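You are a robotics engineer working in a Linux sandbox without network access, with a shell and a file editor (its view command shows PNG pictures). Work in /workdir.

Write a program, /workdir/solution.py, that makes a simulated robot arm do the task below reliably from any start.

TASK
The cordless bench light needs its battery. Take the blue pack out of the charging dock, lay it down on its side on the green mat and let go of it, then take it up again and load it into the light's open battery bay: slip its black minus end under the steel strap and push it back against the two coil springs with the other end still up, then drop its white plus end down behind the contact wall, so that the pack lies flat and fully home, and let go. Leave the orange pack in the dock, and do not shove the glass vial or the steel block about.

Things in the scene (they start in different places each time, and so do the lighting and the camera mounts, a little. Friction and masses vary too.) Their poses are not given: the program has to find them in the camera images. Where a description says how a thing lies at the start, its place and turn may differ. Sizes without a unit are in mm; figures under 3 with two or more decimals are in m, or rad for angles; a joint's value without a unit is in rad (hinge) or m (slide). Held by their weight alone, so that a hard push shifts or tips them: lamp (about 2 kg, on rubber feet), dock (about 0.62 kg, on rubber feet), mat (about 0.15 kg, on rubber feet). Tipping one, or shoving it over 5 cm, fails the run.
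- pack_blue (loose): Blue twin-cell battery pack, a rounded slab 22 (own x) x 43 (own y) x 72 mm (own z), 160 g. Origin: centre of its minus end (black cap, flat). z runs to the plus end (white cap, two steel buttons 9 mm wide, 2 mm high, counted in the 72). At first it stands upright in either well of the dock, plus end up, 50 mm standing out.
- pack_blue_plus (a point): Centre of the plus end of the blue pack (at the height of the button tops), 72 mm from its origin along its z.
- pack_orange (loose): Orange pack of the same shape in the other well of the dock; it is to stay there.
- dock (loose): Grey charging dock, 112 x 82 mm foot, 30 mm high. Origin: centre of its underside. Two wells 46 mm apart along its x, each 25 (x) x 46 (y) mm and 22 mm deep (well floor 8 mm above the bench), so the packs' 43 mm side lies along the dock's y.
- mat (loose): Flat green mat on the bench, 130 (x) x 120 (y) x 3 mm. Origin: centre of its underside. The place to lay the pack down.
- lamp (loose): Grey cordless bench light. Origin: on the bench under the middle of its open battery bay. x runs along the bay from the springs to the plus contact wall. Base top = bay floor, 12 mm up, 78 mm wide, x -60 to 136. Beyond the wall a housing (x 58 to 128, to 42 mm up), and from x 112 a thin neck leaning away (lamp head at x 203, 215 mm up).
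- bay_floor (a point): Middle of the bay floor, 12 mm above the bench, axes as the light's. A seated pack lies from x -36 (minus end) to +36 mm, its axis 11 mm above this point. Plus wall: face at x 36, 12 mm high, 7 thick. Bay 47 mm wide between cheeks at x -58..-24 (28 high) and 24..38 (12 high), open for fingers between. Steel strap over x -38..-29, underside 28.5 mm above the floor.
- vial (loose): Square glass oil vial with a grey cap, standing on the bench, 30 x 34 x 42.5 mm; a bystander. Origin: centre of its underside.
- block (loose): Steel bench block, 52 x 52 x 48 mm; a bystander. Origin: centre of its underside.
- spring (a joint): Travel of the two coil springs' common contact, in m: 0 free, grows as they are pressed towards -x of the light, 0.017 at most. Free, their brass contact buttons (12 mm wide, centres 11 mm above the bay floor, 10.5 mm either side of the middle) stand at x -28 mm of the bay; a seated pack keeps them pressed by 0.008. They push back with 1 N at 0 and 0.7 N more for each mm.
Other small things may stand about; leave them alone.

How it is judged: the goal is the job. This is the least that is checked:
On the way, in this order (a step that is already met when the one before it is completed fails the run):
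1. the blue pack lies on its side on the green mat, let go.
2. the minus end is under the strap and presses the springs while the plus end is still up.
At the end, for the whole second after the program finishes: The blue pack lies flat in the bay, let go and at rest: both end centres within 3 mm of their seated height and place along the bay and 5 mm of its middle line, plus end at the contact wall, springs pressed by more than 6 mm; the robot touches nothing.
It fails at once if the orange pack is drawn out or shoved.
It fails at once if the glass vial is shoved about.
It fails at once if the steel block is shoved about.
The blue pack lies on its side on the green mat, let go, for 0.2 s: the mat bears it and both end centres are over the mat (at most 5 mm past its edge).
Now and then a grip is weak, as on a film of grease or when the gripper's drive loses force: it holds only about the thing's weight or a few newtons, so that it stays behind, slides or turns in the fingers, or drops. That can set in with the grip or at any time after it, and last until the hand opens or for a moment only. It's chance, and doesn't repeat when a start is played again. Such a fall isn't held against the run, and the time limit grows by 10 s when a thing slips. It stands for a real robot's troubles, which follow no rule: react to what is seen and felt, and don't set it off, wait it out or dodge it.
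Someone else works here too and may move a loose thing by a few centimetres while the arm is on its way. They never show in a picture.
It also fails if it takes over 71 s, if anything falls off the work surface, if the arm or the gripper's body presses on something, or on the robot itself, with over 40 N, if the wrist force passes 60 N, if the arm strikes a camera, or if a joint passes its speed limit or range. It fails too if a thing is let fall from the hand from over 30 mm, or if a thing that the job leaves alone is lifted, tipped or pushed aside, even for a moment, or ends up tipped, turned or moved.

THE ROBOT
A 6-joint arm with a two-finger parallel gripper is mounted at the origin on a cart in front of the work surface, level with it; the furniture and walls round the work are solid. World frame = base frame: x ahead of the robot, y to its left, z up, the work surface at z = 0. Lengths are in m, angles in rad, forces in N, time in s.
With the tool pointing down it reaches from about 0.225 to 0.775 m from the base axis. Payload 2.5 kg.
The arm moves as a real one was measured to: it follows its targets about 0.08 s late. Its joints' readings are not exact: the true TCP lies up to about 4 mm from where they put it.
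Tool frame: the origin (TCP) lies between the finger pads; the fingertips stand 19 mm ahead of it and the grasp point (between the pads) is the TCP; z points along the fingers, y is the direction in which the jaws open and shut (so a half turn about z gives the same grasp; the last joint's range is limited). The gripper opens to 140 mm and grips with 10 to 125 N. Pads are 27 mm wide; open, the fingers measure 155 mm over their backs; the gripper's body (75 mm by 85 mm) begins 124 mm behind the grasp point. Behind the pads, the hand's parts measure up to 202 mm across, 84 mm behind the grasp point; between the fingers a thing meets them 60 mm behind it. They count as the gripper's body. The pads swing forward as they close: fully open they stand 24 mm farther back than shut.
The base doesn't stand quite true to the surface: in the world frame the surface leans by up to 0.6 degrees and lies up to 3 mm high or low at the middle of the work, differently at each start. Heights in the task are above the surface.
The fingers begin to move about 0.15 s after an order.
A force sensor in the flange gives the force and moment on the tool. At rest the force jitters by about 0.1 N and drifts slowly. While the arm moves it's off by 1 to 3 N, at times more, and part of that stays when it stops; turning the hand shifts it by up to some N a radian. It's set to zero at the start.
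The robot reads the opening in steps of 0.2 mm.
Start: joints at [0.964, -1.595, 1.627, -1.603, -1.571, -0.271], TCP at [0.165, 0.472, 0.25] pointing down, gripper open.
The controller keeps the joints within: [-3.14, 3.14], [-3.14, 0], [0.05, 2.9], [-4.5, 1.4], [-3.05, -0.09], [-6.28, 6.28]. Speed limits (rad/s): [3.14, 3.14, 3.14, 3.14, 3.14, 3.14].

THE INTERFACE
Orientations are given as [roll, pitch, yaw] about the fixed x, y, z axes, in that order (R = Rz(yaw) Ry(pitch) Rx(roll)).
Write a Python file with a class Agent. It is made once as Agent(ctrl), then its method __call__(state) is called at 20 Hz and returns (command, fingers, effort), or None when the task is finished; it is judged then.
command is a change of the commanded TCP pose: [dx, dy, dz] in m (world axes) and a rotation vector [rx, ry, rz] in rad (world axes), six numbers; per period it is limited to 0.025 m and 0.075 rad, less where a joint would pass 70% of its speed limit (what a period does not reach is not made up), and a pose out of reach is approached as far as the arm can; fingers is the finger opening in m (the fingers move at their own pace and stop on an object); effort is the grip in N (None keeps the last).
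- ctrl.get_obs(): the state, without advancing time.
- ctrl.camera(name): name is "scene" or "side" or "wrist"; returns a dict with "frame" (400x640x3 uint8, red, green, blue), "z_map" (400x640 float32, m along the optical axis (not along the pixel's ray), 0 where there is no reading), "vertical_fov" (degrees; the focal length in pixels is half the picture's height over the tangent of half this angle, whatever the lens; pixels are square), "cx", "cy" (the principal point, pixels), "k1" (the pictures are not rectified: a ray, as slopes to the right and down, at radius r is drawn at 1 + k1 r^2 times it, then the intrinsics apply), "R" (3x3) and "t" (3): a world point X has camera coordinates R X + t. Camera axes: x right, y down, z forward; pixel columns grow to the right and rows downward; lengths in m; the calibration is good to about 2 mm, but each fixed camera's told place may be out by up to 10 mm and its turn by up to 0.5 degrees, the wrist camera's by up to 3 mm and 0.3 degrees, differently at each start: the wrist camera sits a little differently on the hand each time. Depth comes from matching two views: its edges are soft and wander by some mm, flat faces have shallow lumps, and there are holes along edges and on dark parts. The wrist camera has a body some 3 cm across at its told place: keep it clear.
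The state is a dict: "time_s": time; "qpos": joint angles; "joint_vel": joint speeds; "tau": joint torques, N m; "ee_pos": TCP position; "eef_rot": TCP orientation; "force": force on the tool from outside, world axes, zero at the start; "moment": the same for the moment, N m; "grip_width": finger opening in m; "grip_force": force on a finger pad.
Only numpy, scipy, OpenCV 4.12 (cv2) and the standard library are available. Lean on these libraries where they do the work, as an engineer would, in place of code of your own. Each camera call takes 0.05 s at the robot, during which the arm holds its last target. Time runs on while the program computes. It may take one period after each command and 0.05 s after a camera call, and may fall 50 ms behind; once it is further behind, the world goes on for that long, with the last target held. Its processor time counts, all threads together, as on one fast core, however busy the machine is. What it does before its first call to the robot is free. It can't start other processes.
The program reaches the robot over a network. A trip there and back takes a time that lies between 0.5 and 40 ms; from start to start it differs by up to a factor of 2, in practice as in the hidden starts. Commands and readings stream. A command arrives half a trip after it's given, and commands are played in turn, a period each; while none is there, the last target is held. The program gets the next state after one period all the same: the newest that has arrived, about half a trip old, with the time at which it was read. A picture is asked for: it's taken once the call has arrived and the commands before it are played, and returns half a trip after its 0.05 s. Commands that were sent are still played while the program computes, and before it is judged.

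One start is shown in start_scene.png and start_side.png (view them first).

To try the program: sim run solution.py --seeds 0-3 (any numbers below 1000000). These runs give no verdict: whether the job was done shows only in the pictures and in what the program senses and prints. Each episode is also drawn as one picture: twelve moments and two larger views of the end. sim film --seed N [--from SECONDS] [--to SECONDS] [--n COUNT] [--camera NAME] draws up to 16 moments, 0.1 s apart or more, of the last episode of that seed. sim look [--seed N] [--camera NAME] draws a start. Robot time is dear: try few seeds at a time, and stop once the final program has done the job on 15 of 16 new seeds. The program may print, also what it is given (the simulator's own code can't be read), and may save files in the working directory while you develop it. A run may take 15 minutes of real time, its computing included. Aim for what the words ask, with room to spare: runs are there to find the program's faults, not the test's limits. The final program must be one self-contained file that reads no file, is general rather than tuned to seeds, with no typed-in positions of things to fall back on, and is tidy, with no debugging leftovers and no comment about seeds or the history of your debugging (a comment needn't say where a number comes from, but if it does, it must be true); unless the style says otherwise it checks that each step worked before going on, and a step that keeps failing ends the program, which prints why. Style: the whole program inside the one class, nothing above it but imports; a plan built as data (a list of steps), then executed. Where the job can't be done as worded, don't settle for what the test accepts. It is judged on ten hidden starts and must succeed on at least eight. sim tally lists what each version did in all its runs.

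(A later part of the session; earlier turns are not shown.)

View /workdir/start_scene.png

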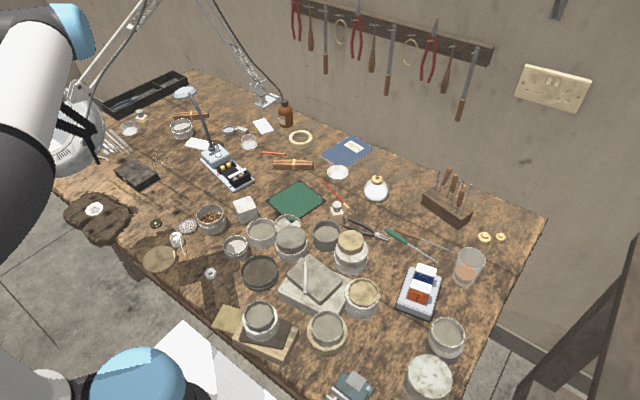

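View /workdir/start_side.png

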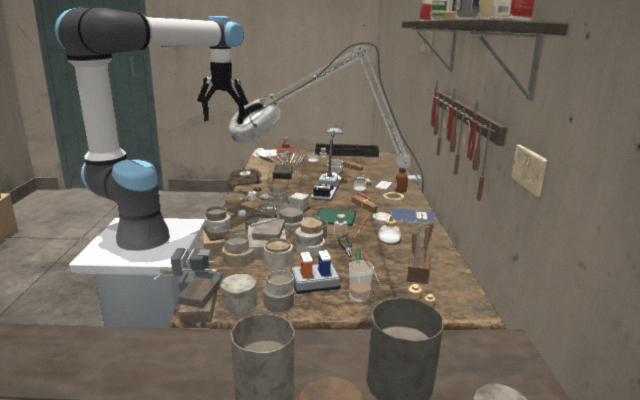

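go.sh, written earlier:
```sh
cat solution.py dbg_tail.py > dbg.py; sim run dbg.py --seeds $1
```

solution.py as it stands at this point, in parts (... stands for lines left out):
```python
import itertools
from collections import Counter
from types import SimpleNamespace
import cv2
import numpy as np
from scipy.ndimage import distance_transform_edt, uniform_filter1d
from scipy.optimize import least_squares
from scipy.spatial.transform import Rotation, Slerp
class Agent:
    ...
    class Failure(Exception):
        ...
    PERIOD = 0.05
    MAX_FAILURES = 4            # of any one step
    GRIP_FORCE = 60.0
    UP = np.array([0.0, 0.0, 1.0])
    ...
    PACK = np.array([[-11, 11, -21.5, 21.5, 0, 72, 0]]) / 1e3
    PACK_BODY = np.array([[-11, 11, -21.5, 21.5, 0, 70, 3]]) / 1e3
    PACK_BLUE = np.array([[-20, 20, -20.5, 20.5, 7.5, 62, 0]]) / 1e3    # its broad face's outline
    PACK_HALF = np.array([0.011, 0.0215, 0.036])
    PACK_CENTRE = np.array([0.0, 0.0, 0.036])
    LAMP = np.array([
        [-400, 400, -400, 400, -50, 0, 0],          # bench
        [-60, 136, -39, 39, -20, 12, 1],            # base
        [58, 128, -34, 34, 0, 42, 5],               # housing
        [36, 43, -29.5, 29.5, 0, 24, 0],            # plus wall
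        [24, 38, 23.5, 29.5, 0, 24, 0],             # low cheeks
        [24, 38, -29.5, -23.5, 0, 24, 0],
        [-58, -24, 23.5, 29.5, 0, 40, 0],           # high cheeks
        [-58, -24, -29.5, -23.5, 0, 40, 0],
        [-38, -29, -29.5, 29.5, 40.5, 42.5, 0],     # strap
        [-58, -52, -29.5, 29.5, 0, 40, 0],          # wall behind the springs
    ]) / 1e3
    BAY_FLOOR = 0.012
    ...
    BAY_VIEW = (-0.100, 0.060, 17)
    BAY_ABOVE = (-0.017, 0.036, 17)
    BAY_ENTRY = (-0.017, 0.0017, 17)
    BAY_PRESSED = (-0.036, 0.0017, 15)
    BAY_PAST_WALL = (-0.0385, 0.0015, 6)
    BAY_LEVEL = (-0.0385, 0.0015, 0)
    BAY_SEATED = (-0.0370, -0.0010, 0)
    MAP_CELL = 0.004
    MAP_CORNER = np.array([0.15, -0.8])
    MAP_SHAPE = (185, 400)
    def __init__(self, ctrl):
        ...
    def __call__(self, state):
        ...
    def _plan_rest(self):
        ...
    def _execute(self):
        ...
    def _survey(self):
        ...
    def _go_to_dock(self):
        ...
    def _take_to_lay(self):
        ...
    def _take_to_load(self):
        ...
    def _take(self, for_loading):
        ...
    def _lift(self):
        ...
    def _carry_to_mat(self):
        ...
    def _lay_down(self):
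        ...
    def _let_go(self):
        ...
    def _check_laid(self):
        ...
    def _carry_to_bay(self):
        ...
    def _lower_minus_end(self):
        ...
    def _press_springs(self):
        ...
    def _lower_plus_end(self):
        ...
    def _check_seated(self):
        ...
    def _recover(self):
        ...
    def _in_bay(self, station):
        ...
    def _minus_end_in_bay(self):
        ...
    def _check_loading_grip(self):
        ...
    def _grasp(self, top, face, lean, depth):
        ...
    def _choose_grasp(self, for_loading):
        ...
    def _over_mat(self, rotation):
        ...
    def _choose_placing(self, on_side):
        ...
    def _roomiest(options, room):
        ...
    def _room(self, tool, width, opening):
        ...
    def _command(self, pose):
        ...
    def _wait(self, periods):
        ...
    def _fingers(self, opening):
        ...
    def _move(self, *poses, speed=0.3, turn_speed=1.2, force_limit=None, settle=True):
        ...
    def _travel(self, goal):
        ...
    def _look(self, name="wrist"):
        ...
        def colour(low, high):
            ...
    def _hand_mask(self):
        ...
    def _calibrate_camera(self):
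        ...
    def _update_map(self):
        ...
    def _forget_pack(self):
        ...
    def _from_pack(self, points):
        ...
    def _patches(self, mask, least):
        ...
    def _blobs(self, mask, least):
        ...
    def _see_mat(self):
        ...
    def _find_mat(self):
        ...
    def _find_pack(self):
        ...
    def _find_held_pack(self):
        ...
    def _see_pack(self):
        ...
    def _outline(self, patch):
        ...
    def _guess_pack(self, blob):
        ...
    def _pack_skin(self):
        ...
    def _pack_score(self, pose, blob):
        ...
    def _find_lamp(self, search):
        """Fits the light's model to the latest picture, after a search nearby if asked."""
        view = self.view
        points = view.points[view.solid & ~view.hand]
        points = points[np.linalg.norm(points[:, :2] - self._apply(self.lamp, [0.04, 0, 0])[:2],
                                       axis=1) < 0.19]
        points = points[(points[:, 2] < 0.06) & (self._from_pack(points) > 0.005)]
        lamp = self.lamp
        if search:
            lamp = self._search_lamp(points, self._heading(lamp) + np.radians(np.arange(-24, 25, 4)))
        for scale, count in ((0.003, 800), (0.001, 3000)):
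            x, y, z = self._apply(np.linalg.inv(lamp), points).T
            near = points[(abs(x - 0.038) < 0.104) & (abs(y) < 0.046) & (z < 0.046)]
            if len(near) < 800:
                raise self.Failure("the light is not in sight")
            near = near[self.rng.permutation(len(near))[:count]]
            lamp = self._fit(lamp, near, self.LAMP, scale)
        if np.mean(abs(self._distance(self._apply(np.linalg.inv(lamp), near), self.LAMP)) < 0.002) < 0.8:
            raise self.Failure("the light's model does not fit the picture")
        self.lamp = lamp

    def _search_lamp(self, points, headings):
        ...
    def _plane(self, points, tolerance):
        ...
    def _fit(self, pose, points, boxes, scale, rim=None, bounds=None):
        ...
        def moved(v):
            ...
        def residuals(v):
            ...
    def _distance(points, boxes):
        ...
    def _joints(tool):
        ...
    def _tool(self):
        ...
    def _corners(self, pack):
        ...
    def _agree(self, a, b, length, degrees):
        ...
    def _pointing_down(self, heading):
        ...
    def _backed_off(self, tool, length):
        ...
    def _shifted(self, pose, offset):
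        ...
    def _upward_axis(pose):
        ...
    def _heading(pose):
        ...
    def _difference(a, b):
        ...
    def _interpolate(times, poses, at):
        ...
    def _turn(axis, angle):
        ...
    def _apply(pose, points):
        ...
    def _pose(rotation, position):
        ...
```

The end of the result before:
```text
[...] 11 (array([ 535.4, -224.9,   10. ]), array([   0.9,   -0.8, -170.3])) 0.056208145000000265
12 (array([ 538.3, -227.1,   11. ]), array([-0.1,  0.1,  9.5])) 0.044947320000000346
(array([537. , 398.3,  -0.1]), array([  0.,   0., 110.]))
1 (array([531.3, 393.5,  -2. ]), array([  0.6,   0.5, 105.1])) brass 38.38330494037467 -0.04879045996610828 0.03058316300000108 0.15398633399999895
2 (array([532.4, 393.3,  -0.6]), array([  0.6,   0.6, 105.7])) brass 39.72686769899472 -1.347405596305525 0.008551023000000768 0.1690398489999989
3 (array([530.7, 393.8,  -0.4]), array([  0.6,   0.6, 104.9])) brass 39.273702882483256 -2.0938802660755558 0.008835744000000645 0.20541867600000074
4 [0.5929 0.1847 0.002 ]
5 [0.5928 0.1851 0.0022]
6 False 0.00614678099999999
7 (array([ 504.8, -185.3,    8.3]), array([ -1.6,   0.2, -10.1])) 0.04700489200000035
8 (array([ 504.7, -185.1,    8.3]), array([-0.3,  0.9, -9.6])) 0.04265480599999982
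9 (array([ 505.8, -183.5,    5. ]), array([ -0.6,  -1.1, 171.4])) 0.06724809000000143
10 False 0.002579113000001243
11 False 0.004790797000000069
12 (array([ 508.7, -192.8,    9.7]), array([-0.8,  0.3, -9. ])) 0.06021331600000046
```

```bash
cd /workdir; python3 - <<'E'
s=open('solution.py').read()
s=s.replace('''        points = view.points[view.solid & ~view.hand]
        points = points[np.linalg.norm(points[:, :2] - self._apply(self.lamp''','''        near_by = view.hand | (view.points[..., 2] > 0.06) & (view.depth > 0)
        in_front = cv2.dilate(near_by.astype(np.uint8), np.ones((7, 7), np.uint8)) > 0
        points = view.points[(view.depth > 0) & ~in_front]
        points = points[np.linalg.norm(points[:, :2] - self._apply(self.lamp''')
s=s.replace("points = points[(points[:, 2] < 0.06) & (self._from_pack(points) > 0.005)]","points = points[self._from_pack(points) > 0.005]").replace("(0.001, 3000)","(0.001, 5000)")
open('solution.py','w').write(s)
E
export OMP_NUM_THREADS=1 OPENBLAS_NUM_THREADS=1; python3 off.py | grep brass; rm d/r*; sh go.sh 0-1; tail -n 200 d/r*.txt
```

```text
1 (array([528. , 384.6,   3.8]), array([ 0.1,  0.4, 73.2])) brass 38.60006586530534 0.22443602832189993 0.037508090000000216 0.1869483790000004
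2 (array([528.6, 385. ,   5. ]), array([ 0. ,  0.4, 73.4])) brass 39.182625619249706 -0.07395612172700201 0.012695414999999599 0.20994292900000033
3 (array([528.8, 385.7,   5.1]), array([-0. ,  0.4, 73.5])) brass 38.97093956141903 -0.13617400606186514 0.009961695000000326 0.2054768170000001
1 (array([531.3, 393.4,  -2. ]), array([  0.5,   0.6, 105.3])) brass 38.46550783912736 -0.21724608043644356 0.03885653799999922 0.18316189699999974
2 (array([532. , 393.5,  -0.6]), array([  0.6,   0.6, 105.5])) brass 39.47402386117125 -1.5011388286335765 0.013465635999999392 0.23148450900000128
3 (array([531.7, 393.9,  -0.4]), array([  0.6,   0.5, 105.4])) brass 39.407803790412366 -1.4764771460425345 0.009015609000000424 0.22063395800000052
seed 0: ran (25.45 s, 1.42 s of it while the program computed)
  peaks (forces smoothed over 0.04 s; joint_speed as a share of its limit): {'wrist_N': 8.2, 'joint_speed': 0.53}
  printed:
    tag 1403
    22.6 s: 'carry it to the bay' failed: the pack has shifted in the fingers
    22.9 s: 'carry it to the mat' failed: there is no room for the hand over the mat
    23.3 s: 'carry it to the mat' failed: there is no room for the hand over the mat
    23.7 s: 'carry it to the mat' failed: there is no room for the hand over the mat
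    24.0 s: 'carry it to the mat' failed: there is no room for the hand over the mat
    Giving up: 'carry it to the mat' failed 4 times.
seed 1: ran (23.92 s, 1.31 s of it while the program computed)
  peaks (forces smoothed over 0.04 s; joint_speed as a share of its limit): {'wrist_N': 7.51, 'joint_speed': 0.45}
  printed:
    tag 1404
    21.0 s: 'carry it to the bay' failed: the pack has shifted in the fingers
    21.3 s: 'carry it to the mat' failed: there is no room for the hand over the mat
    21.7 s: 'carry it to the mat' failed: there is no room for the hand over the mat
    22.1 s: 'carry it to the mat' failed: there is no room for the hand over the mat
    22.4 s: 'carry it to the mat' failed: there is no room for the hand over the mat
    Giving up: 'carry it to the mat' failed 4 times.
seed 0 drawn, picture: /workdir/pics/film_12_0.png
seed 1 drawn, picture: /workdir/pics/film_12_1.png
2 run
==> d/r1403.txt <==
0.00 _survey
0.25    mat [0.56865448 0.18665633 0.01241222]
0.25 _go_to_dock
4.49    pic 2 pack [ 535.6 -227.2   10.2] [0.3 0.1 8.9] sc 0.84
4.49 _take_to_lay
4.49       room 0.99 [ 551.5 -225.    63.1] [ 179.6  -42.1 -170.9]
4.49       room 1.34 [ 551.5 -225.    70.1] [ 179.6  -42.1 -170.9]
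5.08    pic 3 pack [ 535.9 -226.5   10.4] [-0.1  0.2  8.9] sc 0.88
5.08       room 1.03 [ 551.7 -223.9   63.3] [-179.9  -42.2 -171.2]
6.28    guarded {'speed': 0.06, 'force_limit': 8} True dF [-0.4  0.7 -1.2] left [ 0. -0. -0.]
6.37    pic 4 pack [ 535.8 -226.1   10.2] [-0.2 -0.   8.6] sc 0.88
6.95    pic 5 pack [ 535.6 -226.8   10. ] [-0.2 -0.2  9.1] sc 0.89
6.95       held [16.6  0.1 53.6] [180.  -42.3 180. ] w 40.0 gf 59.3
6.95 _lift
7.50    guarded {'speed': 0.06, 'force_limit': 15} True dF [-0.9 -1.3 -6.1] left [-0.  -0.   0.1]
7.58    pic 6 pack [ 535.8 -226.7   23.6] [-0.1 -0.3  8.7] sc 0.93
7.58       held [16.5  0.2 53.5] [-180.   -42.5 -180. ] w 40.0 gf 59.1
8.13 _carry_to_mat
8.13       room 0.98 [574.8 203.1  39.9] [180.   47.5  70. ]
8.13       room 0.73 [568.8 204.2  39.9] [180.   47.5  90. ]
8.13       room 2.87 [580.1 200.   39.9] [-180.    47.5   50. ]
11.62    pic 7 pack [545.3 159.5  52.6] [ 56.8 -89.6 172.5] sc 0.80
11.62       held [16.8  0.2 53.5] [180.  -42.3 180. ] w 40.0 gf 59.2
11.62    mat [0.57126498 0.18927337 0.0076929 ]
11.62 _lay_down
12.62    guarded {'speed': 0.05, 'force_limit': 5} True dF [0.6 0.  0.3] left [ 0.  -0.   0.2]
13.57    guarded {'speed': 0.006, 'force_limit': 2.5} False dF [-0.9 -0.2  2.5] left [ 0.  -0.1 -2.5]
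13.57 _let_go
14.93 _check_laid
17.45    pic 8 pack [546.4 161.8  16.2] [-94.  -89.6 -36.1] sc 1.00
17.45    mat [0.56929964 0.18695772 0.00565867]
17.45 _take_to_load
17.45       room 1.01 [572.3 192.3  27.9] [-179.6    0.    49.9]
17.98    pic 9 pack [546.4 162.1  16.4] [-123.4  -89.5   -7. ] sc 0.95
17.98       room 1.00 [572.5 192.5  27.9] [-179.6    0.3   49.5]
17.98       room 1.15 [570.5 190.3  27.9] [-179.6    0.3   49.5]
19.24    guarded {'speed': 0.06, 'force_limit': 8} True dF [0.5 1.1 0.2] left [0.1 0.  0.1]
19.32    pic 10 pack [547.  162.2  16.4] [-126.4  -89.7   -3.3] sc 0.98
19.91    pic 11 pack [547.  162.4  16.3] [-125.4  -89.7   -4.7] sc 0.95
19.91       held [12.2  0.2 36.6] [-180.   -89.9  180. ] w 40.2 gf 59.7
19.91 _lift
20.51    guarded {'speed': 0.06, 'force_limit': 15} True dF [ 1.2 -0.3 -7. ] left [0.1 0.  0.1]
20.59    pic 12 pack [546.4 162.4  29.8] [-135.4  -89.6    5. ] sc 0.97
20.59       held [12.2  0.1 36.7] [  0. -90.  -0.] w 40.2 gf 59.2
21.14 _carry_to_bay
22.62    pic 13 pack [491.4 293.1  94.5] [  -0.5  -73.  -110. ] sc 0.95
22.62       held [12.2  0.  36.8] [-180.  -90.  180.] w 40.2 gf 59.2
22.62 _recover
22.91    pic 14 pack [491.4 293.2  94.5] [  -0.5  -72.9 -110. ] sc 0.98
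22.91       held [12.2 -0.  36.7] [ 180.   -89.9 -180. ] w 40.2 gf 59.2
22.91 _carry_to_mat
22.91       room -0.38 [569.5 187.6  28.9] [1.8e+02 1.0e-01 7.0e+01]
22.91       room -0.38 [569.3 187.7  28.9] [1.8e+02 1.0e-01 9.0e+01]
22.91       room -0.38 [569.8 187.5  28.9] [1.8e+02 1.0e-01 5.0e+01]
22.91       room -0.38 [569.  187.6  28.9] [-1.8e+02  1.0e-01  1.1e+02]
22.91       room -0.37 [569.9 187.3  28.9] [1.8e+02 1.0e-01 3.0e+01]
22.91       room -0.10 [568.8 187.5  28.9] [1.8e+02 1.0e-01 1.3e+02]
22.91       room -0.37 [570.  187.1  28.9] [1.8e+02 1.0e-01 1.0e+01]
22.91       room -0.33 [568.6 187.2  28.9] [1.8e+02 1.0e-01 1.6e+02]
22.91       room -0.22 [570.  186.7  28.9] [ 1.8e+02  1.0e-01 -2.0e+01]
22.91       room -0.37 [568.6 186.6  28.9] [-1.80e+02  1.00e-01 -1.55e+02]
22.91       room -0.38 [569.6 186.3  28.9] [ 1.8e+02  1.0e-01 -6.5e+01]
22.91       room -0.38 [569.1 186.3  28.9] [ 1.8e+02  1.0e-01 -1.1e+02]
22.91       room -0.38 [569.5 187.6  28.9] [1.8e+02 1.0e-01 7.0e+01]
22.91       room -0.38 [569.3 187.7  28.9] [1.8e+02 1.0e-01 9.0e+01]
22.91       room -0.38 [569.8 187.5  28.9] [1.8e+02 1.0e-01 5.0e+01]
22.91       room -0.38 [569.  187.6  28.9] [-1.8e+02  1.0e-01  1.1e+02]
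22.91       room -0.37 [569.9 187.3  28.9] [1.8e+02 1.0e-01 3.0e+01]
22.91       room -0.10 [568.8 187.5  28.9] [1.8e+02 1.0e-01 1.3e+02]
22.91       room -0.37 [570.  187.1  28.9] [1.8e+02 1.0e-01 1.0e+01]
22.91       room -0.33 [568.6 187.2  28.9] [1.8e+02 1.0e-01 1.6e+02]
22.91       room -0.22 [570.  186.7  28.9] [ 1.8e+02  1.0e-01 -2.0e+01]
22.91       room -0.37 [568.6 186.6  28.9] [-1.80e+02  1.00e-01 -1.55e+02]
22.91       room -0.38 [569.6 186.3  28.9] [ 1.8e+02  1.0e-01 -6.5e+01]
22.91       room -0.38 [569.1 186.3  28.9] [ 1.8e+02  1.0e-01 -1.1e+02]
22.91 _recover
23.30    pic 15 pack [491.5 293.2  94.5] [-1.000e-01 -7.290e+01 -1.103e+02] sc 0.97
23.30       held [12.2 -0.  36.7] [-180.   -89.9  180. ] w 40.2 gf 59.2
23.30 _carry_to_mat
23.30       room -0.38 [569.5 187.6  28.9] [1.8e+02 1.0e-01 7.0e+01]
23.30       room -0.37 [569.3 187.7  28.9] [1.8e+02 1.0e-01 9.0e+01]
23.30       room -0.38 [569.7 187.5  28.9] [1.8e+02 1.0e-01 5.0e+01]
23.30       room -0.37 [569.  187.6  28.9] [-1.8e+02  1.0e-01  1.1e+02]
23.30       room -0.37 [569.9 187.3  28.9] [1.8e+02 1.0e-01 3.0e+01]
23.30       room -0.10 [568.8 187.5  28.9] [1.8e+02 1.0e-01 1.3e+02]
23.30       room -0.37 [570.  187.1  28.9] [1.8e+02 1.0e-01 1.0e+01]
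23.30       room -0.33 [568.6 187.2  28.9] [1.8e+02 1.0e-01 1.6e+02]
23.30       room -0.23 [570.  186.7  28.9] [ 1.8e+02  1.0e-01 -2.0e+01]
23.30       room -0.37 [568.7 186.6  28.9] [-1.80e+02  1.00e-01 -1.55e+02]
23.30       room -0.38 [569.6 186.3  28.9] [ 1.8e+02  1.0e-01 -6.5e+01]
23.30       room -0.37 [569.1 186.3  28.9] [ 1.8e+02  1.0e-01 -1.1e+02]
23.30       room -0.38 [569.5 187.6  28.9] [1.8e+02 1.0e-01 7.0e+01]
23.30       room -0.37 [569.3 187.7  28.9] [1.8e+02 1.0e-01 9.0e+01]
23.30       room -0.38 [569.7 187.5  28.9] [1.8e+02 1.0e-01 5.0e+01]
23.30       room -0.37 [569.  187.6  28.9] [-1.8e+02  1.0e-01  1.1e+02]
23.30       room -0.37 [569.9 187.3  28.9] [1.8e+02 1.0e-01 3.0e+01]
23.30       room -0.10 [568.8 187.5  28.9] [1.8e+02 1.0e-01 1.3e+02]
23.30       room -0.37 [570.  187.1  28.9] [1.8e+02 1.0e-01 1.0e+01]
23.30       room -0.33 [568.6 187.2  28.9] [1.8e+02 1.0e-01 1.6e+02]
23.30       room -0.23 [570.  186.7  28.9] [ 1.8e+02  1.0e-01 -2.0e+01]
23.30       room -0.37 [568.7 186.6  28.9] [-1.80e+02  1.00e-01 -1.55e+02]
23.30       room -0.38 [569.6 186.3  28.9] [ 1.8e+02  1.0e-01 -6.5e+01]
23.30       room -0.37 [569.1 186.3  28.9] [ 1.8e+02  1.0e-01 -1.1e+02]
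23.30 _recover
23.66    pic 16 pack [491.5 293.2  94.5] [  -0.3  -73.  -110. ] sc 0.97
23.66       held [12.2 -0.  36.7] [-180.   -89.9  180. ] w 40.2 gf 59.2
23.66 _carry_to_mat
23.66       room -0.38 [569.5 187.6  28.9] [-1.8e+02  1.0e-01  7.0e+01]
23.66       room -0.38 [569.3 187.7  28.9] [1.8e+02 1.0e-01 9.0e+01]
23.66       room -0.38 [569.7 187.5  28.9] [1.8e+02 1.0e-01 5.0e+01]
23.66       room -0.38 [569.  187.6  28.9] [1.8e+02 1.0e-01 1.1e+02]
23.66       room -0.37 [569.9 187.3  28.9] [1.8e+02 1.0e-01 3.0e+01]
23.66       room -0.11 [568.8 187.5  28.9] [1.8e+02 1.0e-01 1.3e+02]
23.66       room -0.37 [570.  187.1  28.9] [1.8e+02 1.0e-01 1.0e+01]
23.66       room -0.33 [568.6 187.2  28.9] [1.8e+02 1.0e-01 1.6e+02]
23.66       room -0.23 [570.  186.7  28.9] [ 1.8e+02  1.0e-01 -2.0e+01]
23.66       room -0.37 [568.7 186.6  28.9] [-1.80e+02  1.00e-01 -1.55e+02]
23.66       room -0.38 [569.6 186.3  28.9] [ 1.8e+02  1.0e-01 -6.5e+01]
23.66       room -0.38 [569.1 186.3  28.9] [ 1.8e+02  1.0e-01 -1.1e+02]
23.66       room -0.38 [569.5 187.6  28.9] [-1.8e+02  1.0e-01  7.0e+01]
23.66       room -0.38 [569.3 187.7  28.9] [1.8e+02 1.0e-01 9.0e+01]
23.66       room -0.38 [569.7 187.5  28.9] [1.8e+02 1.0e-01 5.0e+01]
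23.66       room -0.38 [569.  187.6  28.9] [1.8e+02 1.0e-01 1.1e+02]
23.66       room -0.37 [569.9 187.3  28.9] [1.8e+02 1.0e-01 3.0e+01]
23.66       room -0.11 [568.8 187.5  28.9] [1.8e+02 1.0e-01 1.3e+02]
23.66       room -0.37 [570.  187.1  28.9] [1.8e+02 1.0e-01 1.0e+01]
23.66       room -0.33 [568.6 187.2  28.9] [1.8e+02 1.0e-01 1.6e+02]
23.66       room -0.23 [570.  186.7  28.9] [ 1.8e+02  1.0e-01 -2.0e+01]
23.66       room -0.37 [568.7 186.6  28.9] [-1.80e+02  1.00e-01 -1.55e+02]
23.66       room -0.38 [569.6 186.3  28.9] [ 1.8e+02  1.0e-01 -6.5e+01]
23.66       room -0.38 [569.1 186.3  28.9] [ 1.8e+02  1.0e-01 -1.1e+02]
23.66 _recover
24.02    pic 17 pack [491.4 293.2  94.5] [ 1.000e-01 -7.300e+01 -1.106e+02] sc 0.94
24.02       held [12.2 -0.1 36.7] [ -0. -90.   0.] w 40.2 gf 59.2
24.02 _carry_to_mat
24.02       room -0.38 [569.5 187.6  28.9] [180.  -0.  70.]
24.02       room -0.38 [569.2 187.7  28.9] [180.  -0.  90.]
24.02       room -0.38 [569.7 187.5  28.9] [180.  -0.  50.]
24.02       room -0.38 [569.  187.6  28.9] [180.  -0. 110.]
24.02       room -0.37 [569.9 187.4  28.9] [180.  -0.  30.]
24.02       room -0.11 [568.8 187.5  28.9] [180.  -0. 130.]
24.02       room -0.37 [570.  187.1  28.9] [180.  -0.  10.]
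24.02       room -0.32 [568.6 187.2  28.9] [180.  -0. 160.]
24.02       room -0.23 [570.  186.8  28.9] [180.  -0. -20.]
24.02       room -0.37 [568.7 186.6  28.9] [-180.   -0. -155.]
24.02       room -0.38 [569.6 186.3  28.9] [180.  -0. -65.]
24.02       room -0.38 [569.1 186.3  28.9] [ 180.   -0. -110.]
24.02       room -0.38 [569.5 187.6  28.9] [180.  -0.  70.]
24.02       room -0.38 [569.2 187.7  28.9] [180.  -0.  90.]
24.02       room -0.38 [569.7 187.5  28.9] [180.  -0.  50.]
24.02       room -0.38 [569.  187.6  28.9] [180.  -0. 110.]
24.02       room -0.37 [569.9 187.4  28.9] [180.  -0.  30.]
24.02       room -0.11 [568.8 187.5  28.9] [180.  -0. 130.]
24.02       room -0.37 [570.  187.1  28.9] [180.  -0.  10.]
24.02       room -0.32 [568.6 187.2  28.9] [180.  -0. 160.]
24.02       room -0.23 [570.  186.8  28.9] [180.  -0. -20.]
24.02       room -0.37 [568.7 186.6  28.9] [-180.   -0. -155.]
24.02       room -0.38 [569.6 186.3  28.9] [180.  -0. -65.]
24.02       room -0.38 [569.1 186.3  28.9] [ 180.   -0. -110.]

==> d/r1404.txt <==
0.00 _survey
0.23    mat [0.60130286 0.19053169 0.00158927]
0.23 _go_to_dock
4.09    pic 2 pack [ 506.4 -187.1    5.3] [  1.   -1.6 170.7] sc 0.72
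4.09 _take_to_lay
4.09       room 1.69 [ 492.3 -183.9   58.7] [178.6 -40.4  -8.4]
4.93    pic 3 pack [ 507.  -186.4    5.6] [  0.6  -1.4 171.2] sc 0.79
4.93       room 1.61 [ 492.6 -183.6   59. ] [179.2 -40.6  -8.3]
6.18    guarded {'speed': 0.06, 'force_limit': 8} True dF [-0.6 -0.6 -0.9] left [ 0.  -0.1  0.1]
6.28    pic 4 pack [ 507.2 -187.     6.3] [-1.000e-01 -1.100e+00  1.707e+02] sc 0.83
6.88    pic 5 pack [ 508.4 -185.3    6.3] [  0.3  -1.  170.7] sc 0.88
6.88       held [16.5  1.2 52.9] [180.  -41.7 180. ] w 40.0 gf 60.3
6.88 _lift
7.42    guarded {'speed': 0.06, 'force_limit': 15} True dF [ 0.4 -0.7 -6.1] left [ 0.1 -0.   0.2]
7.53    pic 6 pack [ 508.  -185.5   19.5] [  0.4  -0.9 170.9] sc 0.89
7.53       held [16.4  0.9 53. ] [-180.   -41.5 -180. ] w 40.0 gf 59.9
8.07 _carry_to_mat
8.07       room 1.19 [596.3 206.8  29. ] [-180.    48.5  110. ]
11.57    pic 7 pack [613.7 156.9  41.7] [  63.7  -89.7 -133.9] sc 0.87
11.57       held [16.8  0.4 52.9] [180.  -41.4 180. ] w 40.0 gf 59.9
11.57    mat [0.59770322 0.18619406 0.00440277]
11.57 _lay_down
12.43    guarded {'speed': 0.05, 'force_limit': 5} True dF [-0.5  0.   0.7] left [0.2 0.  0.4]
13.32    guarded {'speed': 0.006, 'force_limit': 2.5} False dF [0.4 0.2 1.6] left [ 0.1 -0.  -2.7]
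13.32 _let_go
14.43 _check_laid
15.77    pic 8 pack [608.  152.3  12.5] [-112.2  -89.1   41.4] sc 1.00
15.77    mat [0.59633017 0.18557946 0.00168459]
15.77 _take_to_load
15.77       room 1.40 [595.  190.2  24. ] [-179.1    0.3  109.2]
16.38    pic 9 pack [608.1 152.4  12.5] [-105.4  -89.2   34.5] sc 0.99
16.38       room 1.39 [595.2 190.3  24.1] [-179.2    0.2  109.1]
17.57    guarded {'speed': 0.06, 'force_limit': 8} True dF [ 0.3 -0.2  0. ] left [0.1 0.  0.1]
17.68    pic 10 pack [608.4 153.   12.7] [-98.1 -89.3  27.9] sc 0.98
18.23    pic 11 pack [608.3 153.1  12.8] [-111.6  -89.1   41. ] sc 0.97
18.23       held [12.   0.1 39.3] [ -0.  -89.9   0. ] w 40.2 gf 60.0
18.23 _lift
18.77    guarded {'speed': 0.06, 'force_limit': 15} True dF [ 0.8 -0.7 -7. ] left [0.1 0.  0.1]
18.87    pic 12 pack [607.9 153.1  26. ] [-96.4 -89.2  25.9] sc 0.98
18.87       held [12.   0.  39.4] [ 180.   -89.9 -180. ] w 40.2 gf 59.4
19.49 _carry_to_bay
21.03    pic 13 pack [576.2 300.9  82.3] [  0.4 -73.1 -70.3] sc 0.94
21.03       held [12.1  0.1 39.6] [ 180.  -90. -180.] w 40.2 gf 59.4
21.03 _recover
21.32    pic 14 pack [576.2 301.   82.4] [ -0.3 -73.1 -69.6] sc 0.98
21.32       held [12.   0.2 39.6] [ 180.   -89.9 -180. ] w 40.2 gf 59.4
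21.32 _carry_to_mat
21.32       room -0.41 [595.3 189.   24.7] [1.8e+02 1.0e-01 1.1e+02]
21.32       room -0.39 [594.2 188.4  24.7] [1.8e+02 1.0e-01 1.3e+02]
21.32       room -0.41 [596.5 189.2  24.7] [-1.8e+02  1.0e-01  9.0e+01]
21.32       room -0.39 [593.3 187.5  24.7] [1.8e+02 1.0e-01 1.5e+02]
21.32       room -0.41 [597.7 188.9  24.7] [1.8e+02 1.0e-01 7.0e+01]
21.32       room -0.25 [592.8 186.4  24.7] [1.8e+02 1.0e-01 1.7e+02]
21.32       room -0.41 [598.7 188.2  24.7] [1.8e+02 1.0e-01 5.0e+01]
21.32       room -0.21 [592.9 184.5  24.7] [-1.8e+02  1.0e-01 -1.6e+02]
21.32       room -0.10 [599.7 186.7  24.7] [1.8e+02 1.0e-01 2.0e+01]
21.32       room -0.41 [594.7 182.4  24.7] [-1.80e+02  1.00e-01 -1.15e+02]
21.32       room -0.39 [599.5 183.9  24.7] [ 1.8e+02  1.0e-01 -2.5e+01]
21.32       room -0.39 [597.4 182.2  24.7] [ 1.8e+02  1.0e-01 -7.0e+01]
21.32       room -0.41 [595.3 189.   24.7] [1.8e+02 1.0e-01 1.1e+02]
21.32       room -0.39 [594.2 188.4  24.7] [1.8e+02 1.0e-01 1.3e+02]
21.32       room -0.41 [596.5 189.2  24.7] [-1.8e+02  1.0e-01  9.0e+01]
21.32       room -0.39 [593.3 187.5  24.7] [1.8e+02 1.0e-01 1.5e+02]
21.32       room -0.41 [597.7 188.9  24.7] [1.8e+02 1.0e-01 7.0e+01]
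21.32       room -0.25 [592.8 186.4  24.7] [1.8e+02 1.0e-01 1.7e+02]
21.32       room -0.41 [598.7 188.2  24.7] [1.8e+02 1.0e-01 5.0e+01]
21.32       room -0.21 [592.9 184.5  24.7] [-1.8e+02  1.0e-01 -1.6e+02]
21.32       room -0.10 [599.7 186.7  24.7] [1.8e+02 1.0e-01 2.0e+01]
21.32       room -0.41 [594.7 182.4  24.7] [-1.80e+02  1.00e-01 -1.15e+02]
21.32       room -0.39 [599.5 183.9  24.7] [ 1.8e+02  1.0e-01 -2.5e+01]
21.32       room -0.39 [597.4 182.2  24.7] [ 1.8e+02  1.0e-01 -7.0e+01]
21.32 _recover
21.69    pic 15 pack [576.2 301.1  82.4] [  0.4 -73.  -70.3] sc 0.95
21.69       held [12.   0.1 39.5] [ 180.   -89.9 -180. ] w 40.2 gf 59.4
21.69 _carry_to_mat
21.69       room -0.41 [595.2 188.9  24.7] [1.8e+02 1.0e-01 1.1e+02]
21.69       room -0.39 [594.1 188.4  24.7] [1.8e+02 1.0e-01 1.3e+02]
21.69       room -0.41 [596.4 189.1  24.7] [1.8e+02 1.0e-01 9.0e+01]
21.69       room -0.39 [593.3 187.4  24.7] [1.8e+02 1.0e-01 1.5e+02]
21.69       room -0.41 [597.6 188.9  24.7] [1.8e+02 1.0e-01 7.0e+01]
21.69       room -0.25 [592.9 186.3  24.7] [1.8e+02 1.0e-01 1.7e+02]
21.69       room -0.41 [598.7 188.2  24.7] [1.8e+02 1.0e-01 5.0e+01]
21.69       room -0.21 [593.  184.5  24.7] [ 1.8e+02  1.0e-01 -1.6e+02]
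21.69       room -0.10 [599.7 186.7  24.7] [1.8e+02 1.0e-01 2.0e+01]
21.69       room -0.41 [594.7 182.4  24.7] [-1.80e+02  1.00e-01 -1.15e+02]
21.69       room -0.39 [599.5 184.   24.7] [ 1.8e+02  1.0e-01 -2.5e+01]
21.69       room -0.39 [597.5 182.2  24.7] [ 1.8e+02  1.0e-01 -7.0e+01]
21.69       room -0.41 [595.2 188.9  24.7] [1.8e+02 1.0e-01 1.1e+02]
21.69       room -0.39 [594.1 188.4  24.7] [1.8e+02 1.0e-01 1.3e+02]
21.69       room -0.41 [596.4 189.1  24.7] [1.8e+02 1.0e-01 9.0e+01]
21.69       room -0.39 [593.3 187.4  24.7] [1.8e+02 1.0e-01 1.5e+02]
21.69       room -0.41 [597.6 188.9  24.7] [1.8e+02 1.0e-01 7.0e+01]
21.69       room -0.25 [592.9 186.3  24.7] [1.8e+02 1.0e-01 1.7e+02]
21.69       room -0.41 [598.7 188.2  24.7] [1.8e+02 1.0e-01 5.0e+01]
21.69       room -0.21 [593.  184.5  24.7] [ 1.8e+02  1.0e-01 -1.6e+02]
21.69       room -0.10 [599.7 186.7  24.7] [1.8e+02 1.0e-01 2.0e+01]
21.69       room -0.41 [594.7 182.4  24.7] [-1.80e+02  1.00e-01 -1.15e+02]
21.69       room -0.39 [599.5 184.   24.7] [ 1.8e+02  1.0e-01 -2.5e+01]
21.69       room -0.39 [597.5 182.2  24.7] [ 1.8e+02  1.0e-01 -7.0e+01]
21.69 _recover
22.06    pic 16 pack [576.2 301.1  82.4] [  0.4 -73.  -70.2] sc 0.96
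22.06       held [12.   0.1 39.6] [-180.   -89.8  180. ] w 40.2 gf 59.4
22.06 _carry_to_mat
22.06       room -0.42 [595.2 189.   24.7] [-180.     0.2  110. ]
22.06       room -0.39 [594.1 188.4  24.7] [180.    0.2 130. ]
22.06       room -0.42 [596.5 189.1  24.7] [-180.     0.2   90. ]
22.06       room -0.39 [593.3 187.5  24.7] [180.    0.2 150. ]
22.06       room -0.41 [597.7 188.9  24.7] [180.    0.2  70. ]
22.06       room -0.25 [592.8 186.3  24.7] [-180.     0.2  170. ]
22.06       room -0.41 [598.7 188.2  24.7] [-180.     0.2   50. ]
22.06       room -0.21 [592.9 184.5  24.7] [-180.     0.2 -160. ]
22.06       room -0.10 [599.7 186.7  24.7] [180.    0.2  20. ]
22.06       room -0.41 [594.7 182.4  24.7] [-180.     0.2 -115. ]
22.06       room -0.39 [599.5 183.9  24.7] [180.    0.2 -25. ]
22.06       room -0.39 [597.4 182.2  24.7] [180.    0.2 -70. ]
22.06       room -0.42 [595.2 189.   24.7] [-180.     0.2  110. ]
22.06       room -0.39 [594.1 188.4  24.7] [180.    0.2 130. ]
22.06       room -0.42 [596.5 189.1  24.7] [-180.     0.2   90. ]
22.06       room -0.39 [593.3 187.5  24.7] [180.    0.2 150. ]
22.06       room -0.41 [597.7 188.9  24.7] [180.    0.2  70. ]
22.06       room -0.25 [592.8 186.3  24.7] [-180.     0.2  170. ]
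22.06       room -0.41 [598.7 188.2  24.7] [-180.     0.2   50. ]
22.06       room -0.21 [592.9 184.5  24.7] [-180.     0.2 -160. ]
22.06       room -0.10 [599.7 186.7  24.7] [180.    0.2  20. ]
22.06       room -0.41 [594.7 182.4  24.7] [-180.     0.2 -115. ]
22.06       room -0.39 [599.5 183.9  24.7] [180.    0.2 -25. ]
22.06       room -0.39 [597.4 182.2  24.7] [180.    0.2 -70. ]
22.06 _recover
22.43    pic 17 pack [576.2 301.   82.5] [  0.7 -73.2 -70.6] sc 0.95
22.43       held [12.   0.1 39.5] [ -0.  -89.9   0. ] w 40.2 gf 59.4
22.43 _carry_to_mat
22.43       room -0.40 [595.2 188.9  24.7] [ 1.8e+02 -1.0e-01  1.1e+02]
22.43       room -0.39 [594.2 188.4  24.7] [-1.8e+02 -1.0e-01  1.3e+02]
22.43       room -0.41 [596.5 189.1  24.7] [-1.8e+02 -1.0e-01  9.0e+01]
22.43       room -0.39 [593.3 187.5  24.7] [ 1.8e+02 -1.0e-01  1.5e+02]
22.43       room -0.42 [597.7 188.9  24.7] [ 1.8e+02 -1.0e-01  7.0e+01]
22.43       room -0.27 [592.9 186.3  24.7] [ 1.8e+02 -1.0e-01  1.7e+02]
22.43       room -0.42 [598.7 188.2  24.7] [ 1.8e+02 -1.0e-01  5.0e+01]
22.43       room -0.19 [593.  184.5  24.7] [ 1.8e+02 -1.0e-01 -1.6e+02]
22.43       room -0.08 [599.7 186.7  24.7] [ 1.8e+02 -1.0e-01  2.0e+01]
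22.43       room -0.41 [594.7 182.4  24.7] [-1.80e+02 -1.00e-01 -1.15e+02]
22.43       room -0.39 [599.5 184.   24.7] [ 1.8e+02 -1.0e-01 -2.5e+01]
22.43       room -0.39 [597.4 182.2  24.7] [ 1.8e+02 -1.0e-01 -7.0e+01]
22.43       room -0.40 [595.2 188.9  24.7] [ 1.8e+02 -1.0e-01  1.1e+02]
22.43       room -0.39 [594.2 188.4  24.7] [-1.8e+02 -1.0e-01  1.3e+02]
22.43       room -0.41 [596.5 189.1  24.7] [-1.8e+02 -1.0e-01  9.0e+01]
22.43       room -0.39 [593.3 187.5  24.7] [ 1.8e+02 -1.0e-01  1.5e+02]
22.43       room -0.42 [597.7 188.9  24.7] [ 1.8e+02 -1.0e-01  7.0e+01]
22.43       room -0.27 [592.9 186.3  24.7] [ 1.8e+02 -1.0e-01  1.7e+02]
22.43       room -0.42 [598.7 188.2  24.7] [ 1.8e+02 -1.0e-01  5.0e+01]
22.43       room -0.19 [593.  184.5  24.7] [ 1.8e+02 -1.0e-01 -1.6e+02]
22.43       room -0.08 [599.7 186.7  24.7] [ 1.8e+02 -1.0e-01  2.0e+01]
22.43       room -0.41 [594.7 182.4  24.7] [-1.80e+02 -1.00e-01 -1.15e+02]
22.43       room -0.39 [599.5 184.   24.7] [ 1.8e+02 -1.0e-01 -2.5e+01]
22.43       room -0.39 [597.4 182.2  24.7] [ 1.8e+02 -1.0e-01 -7.0e+01]
```

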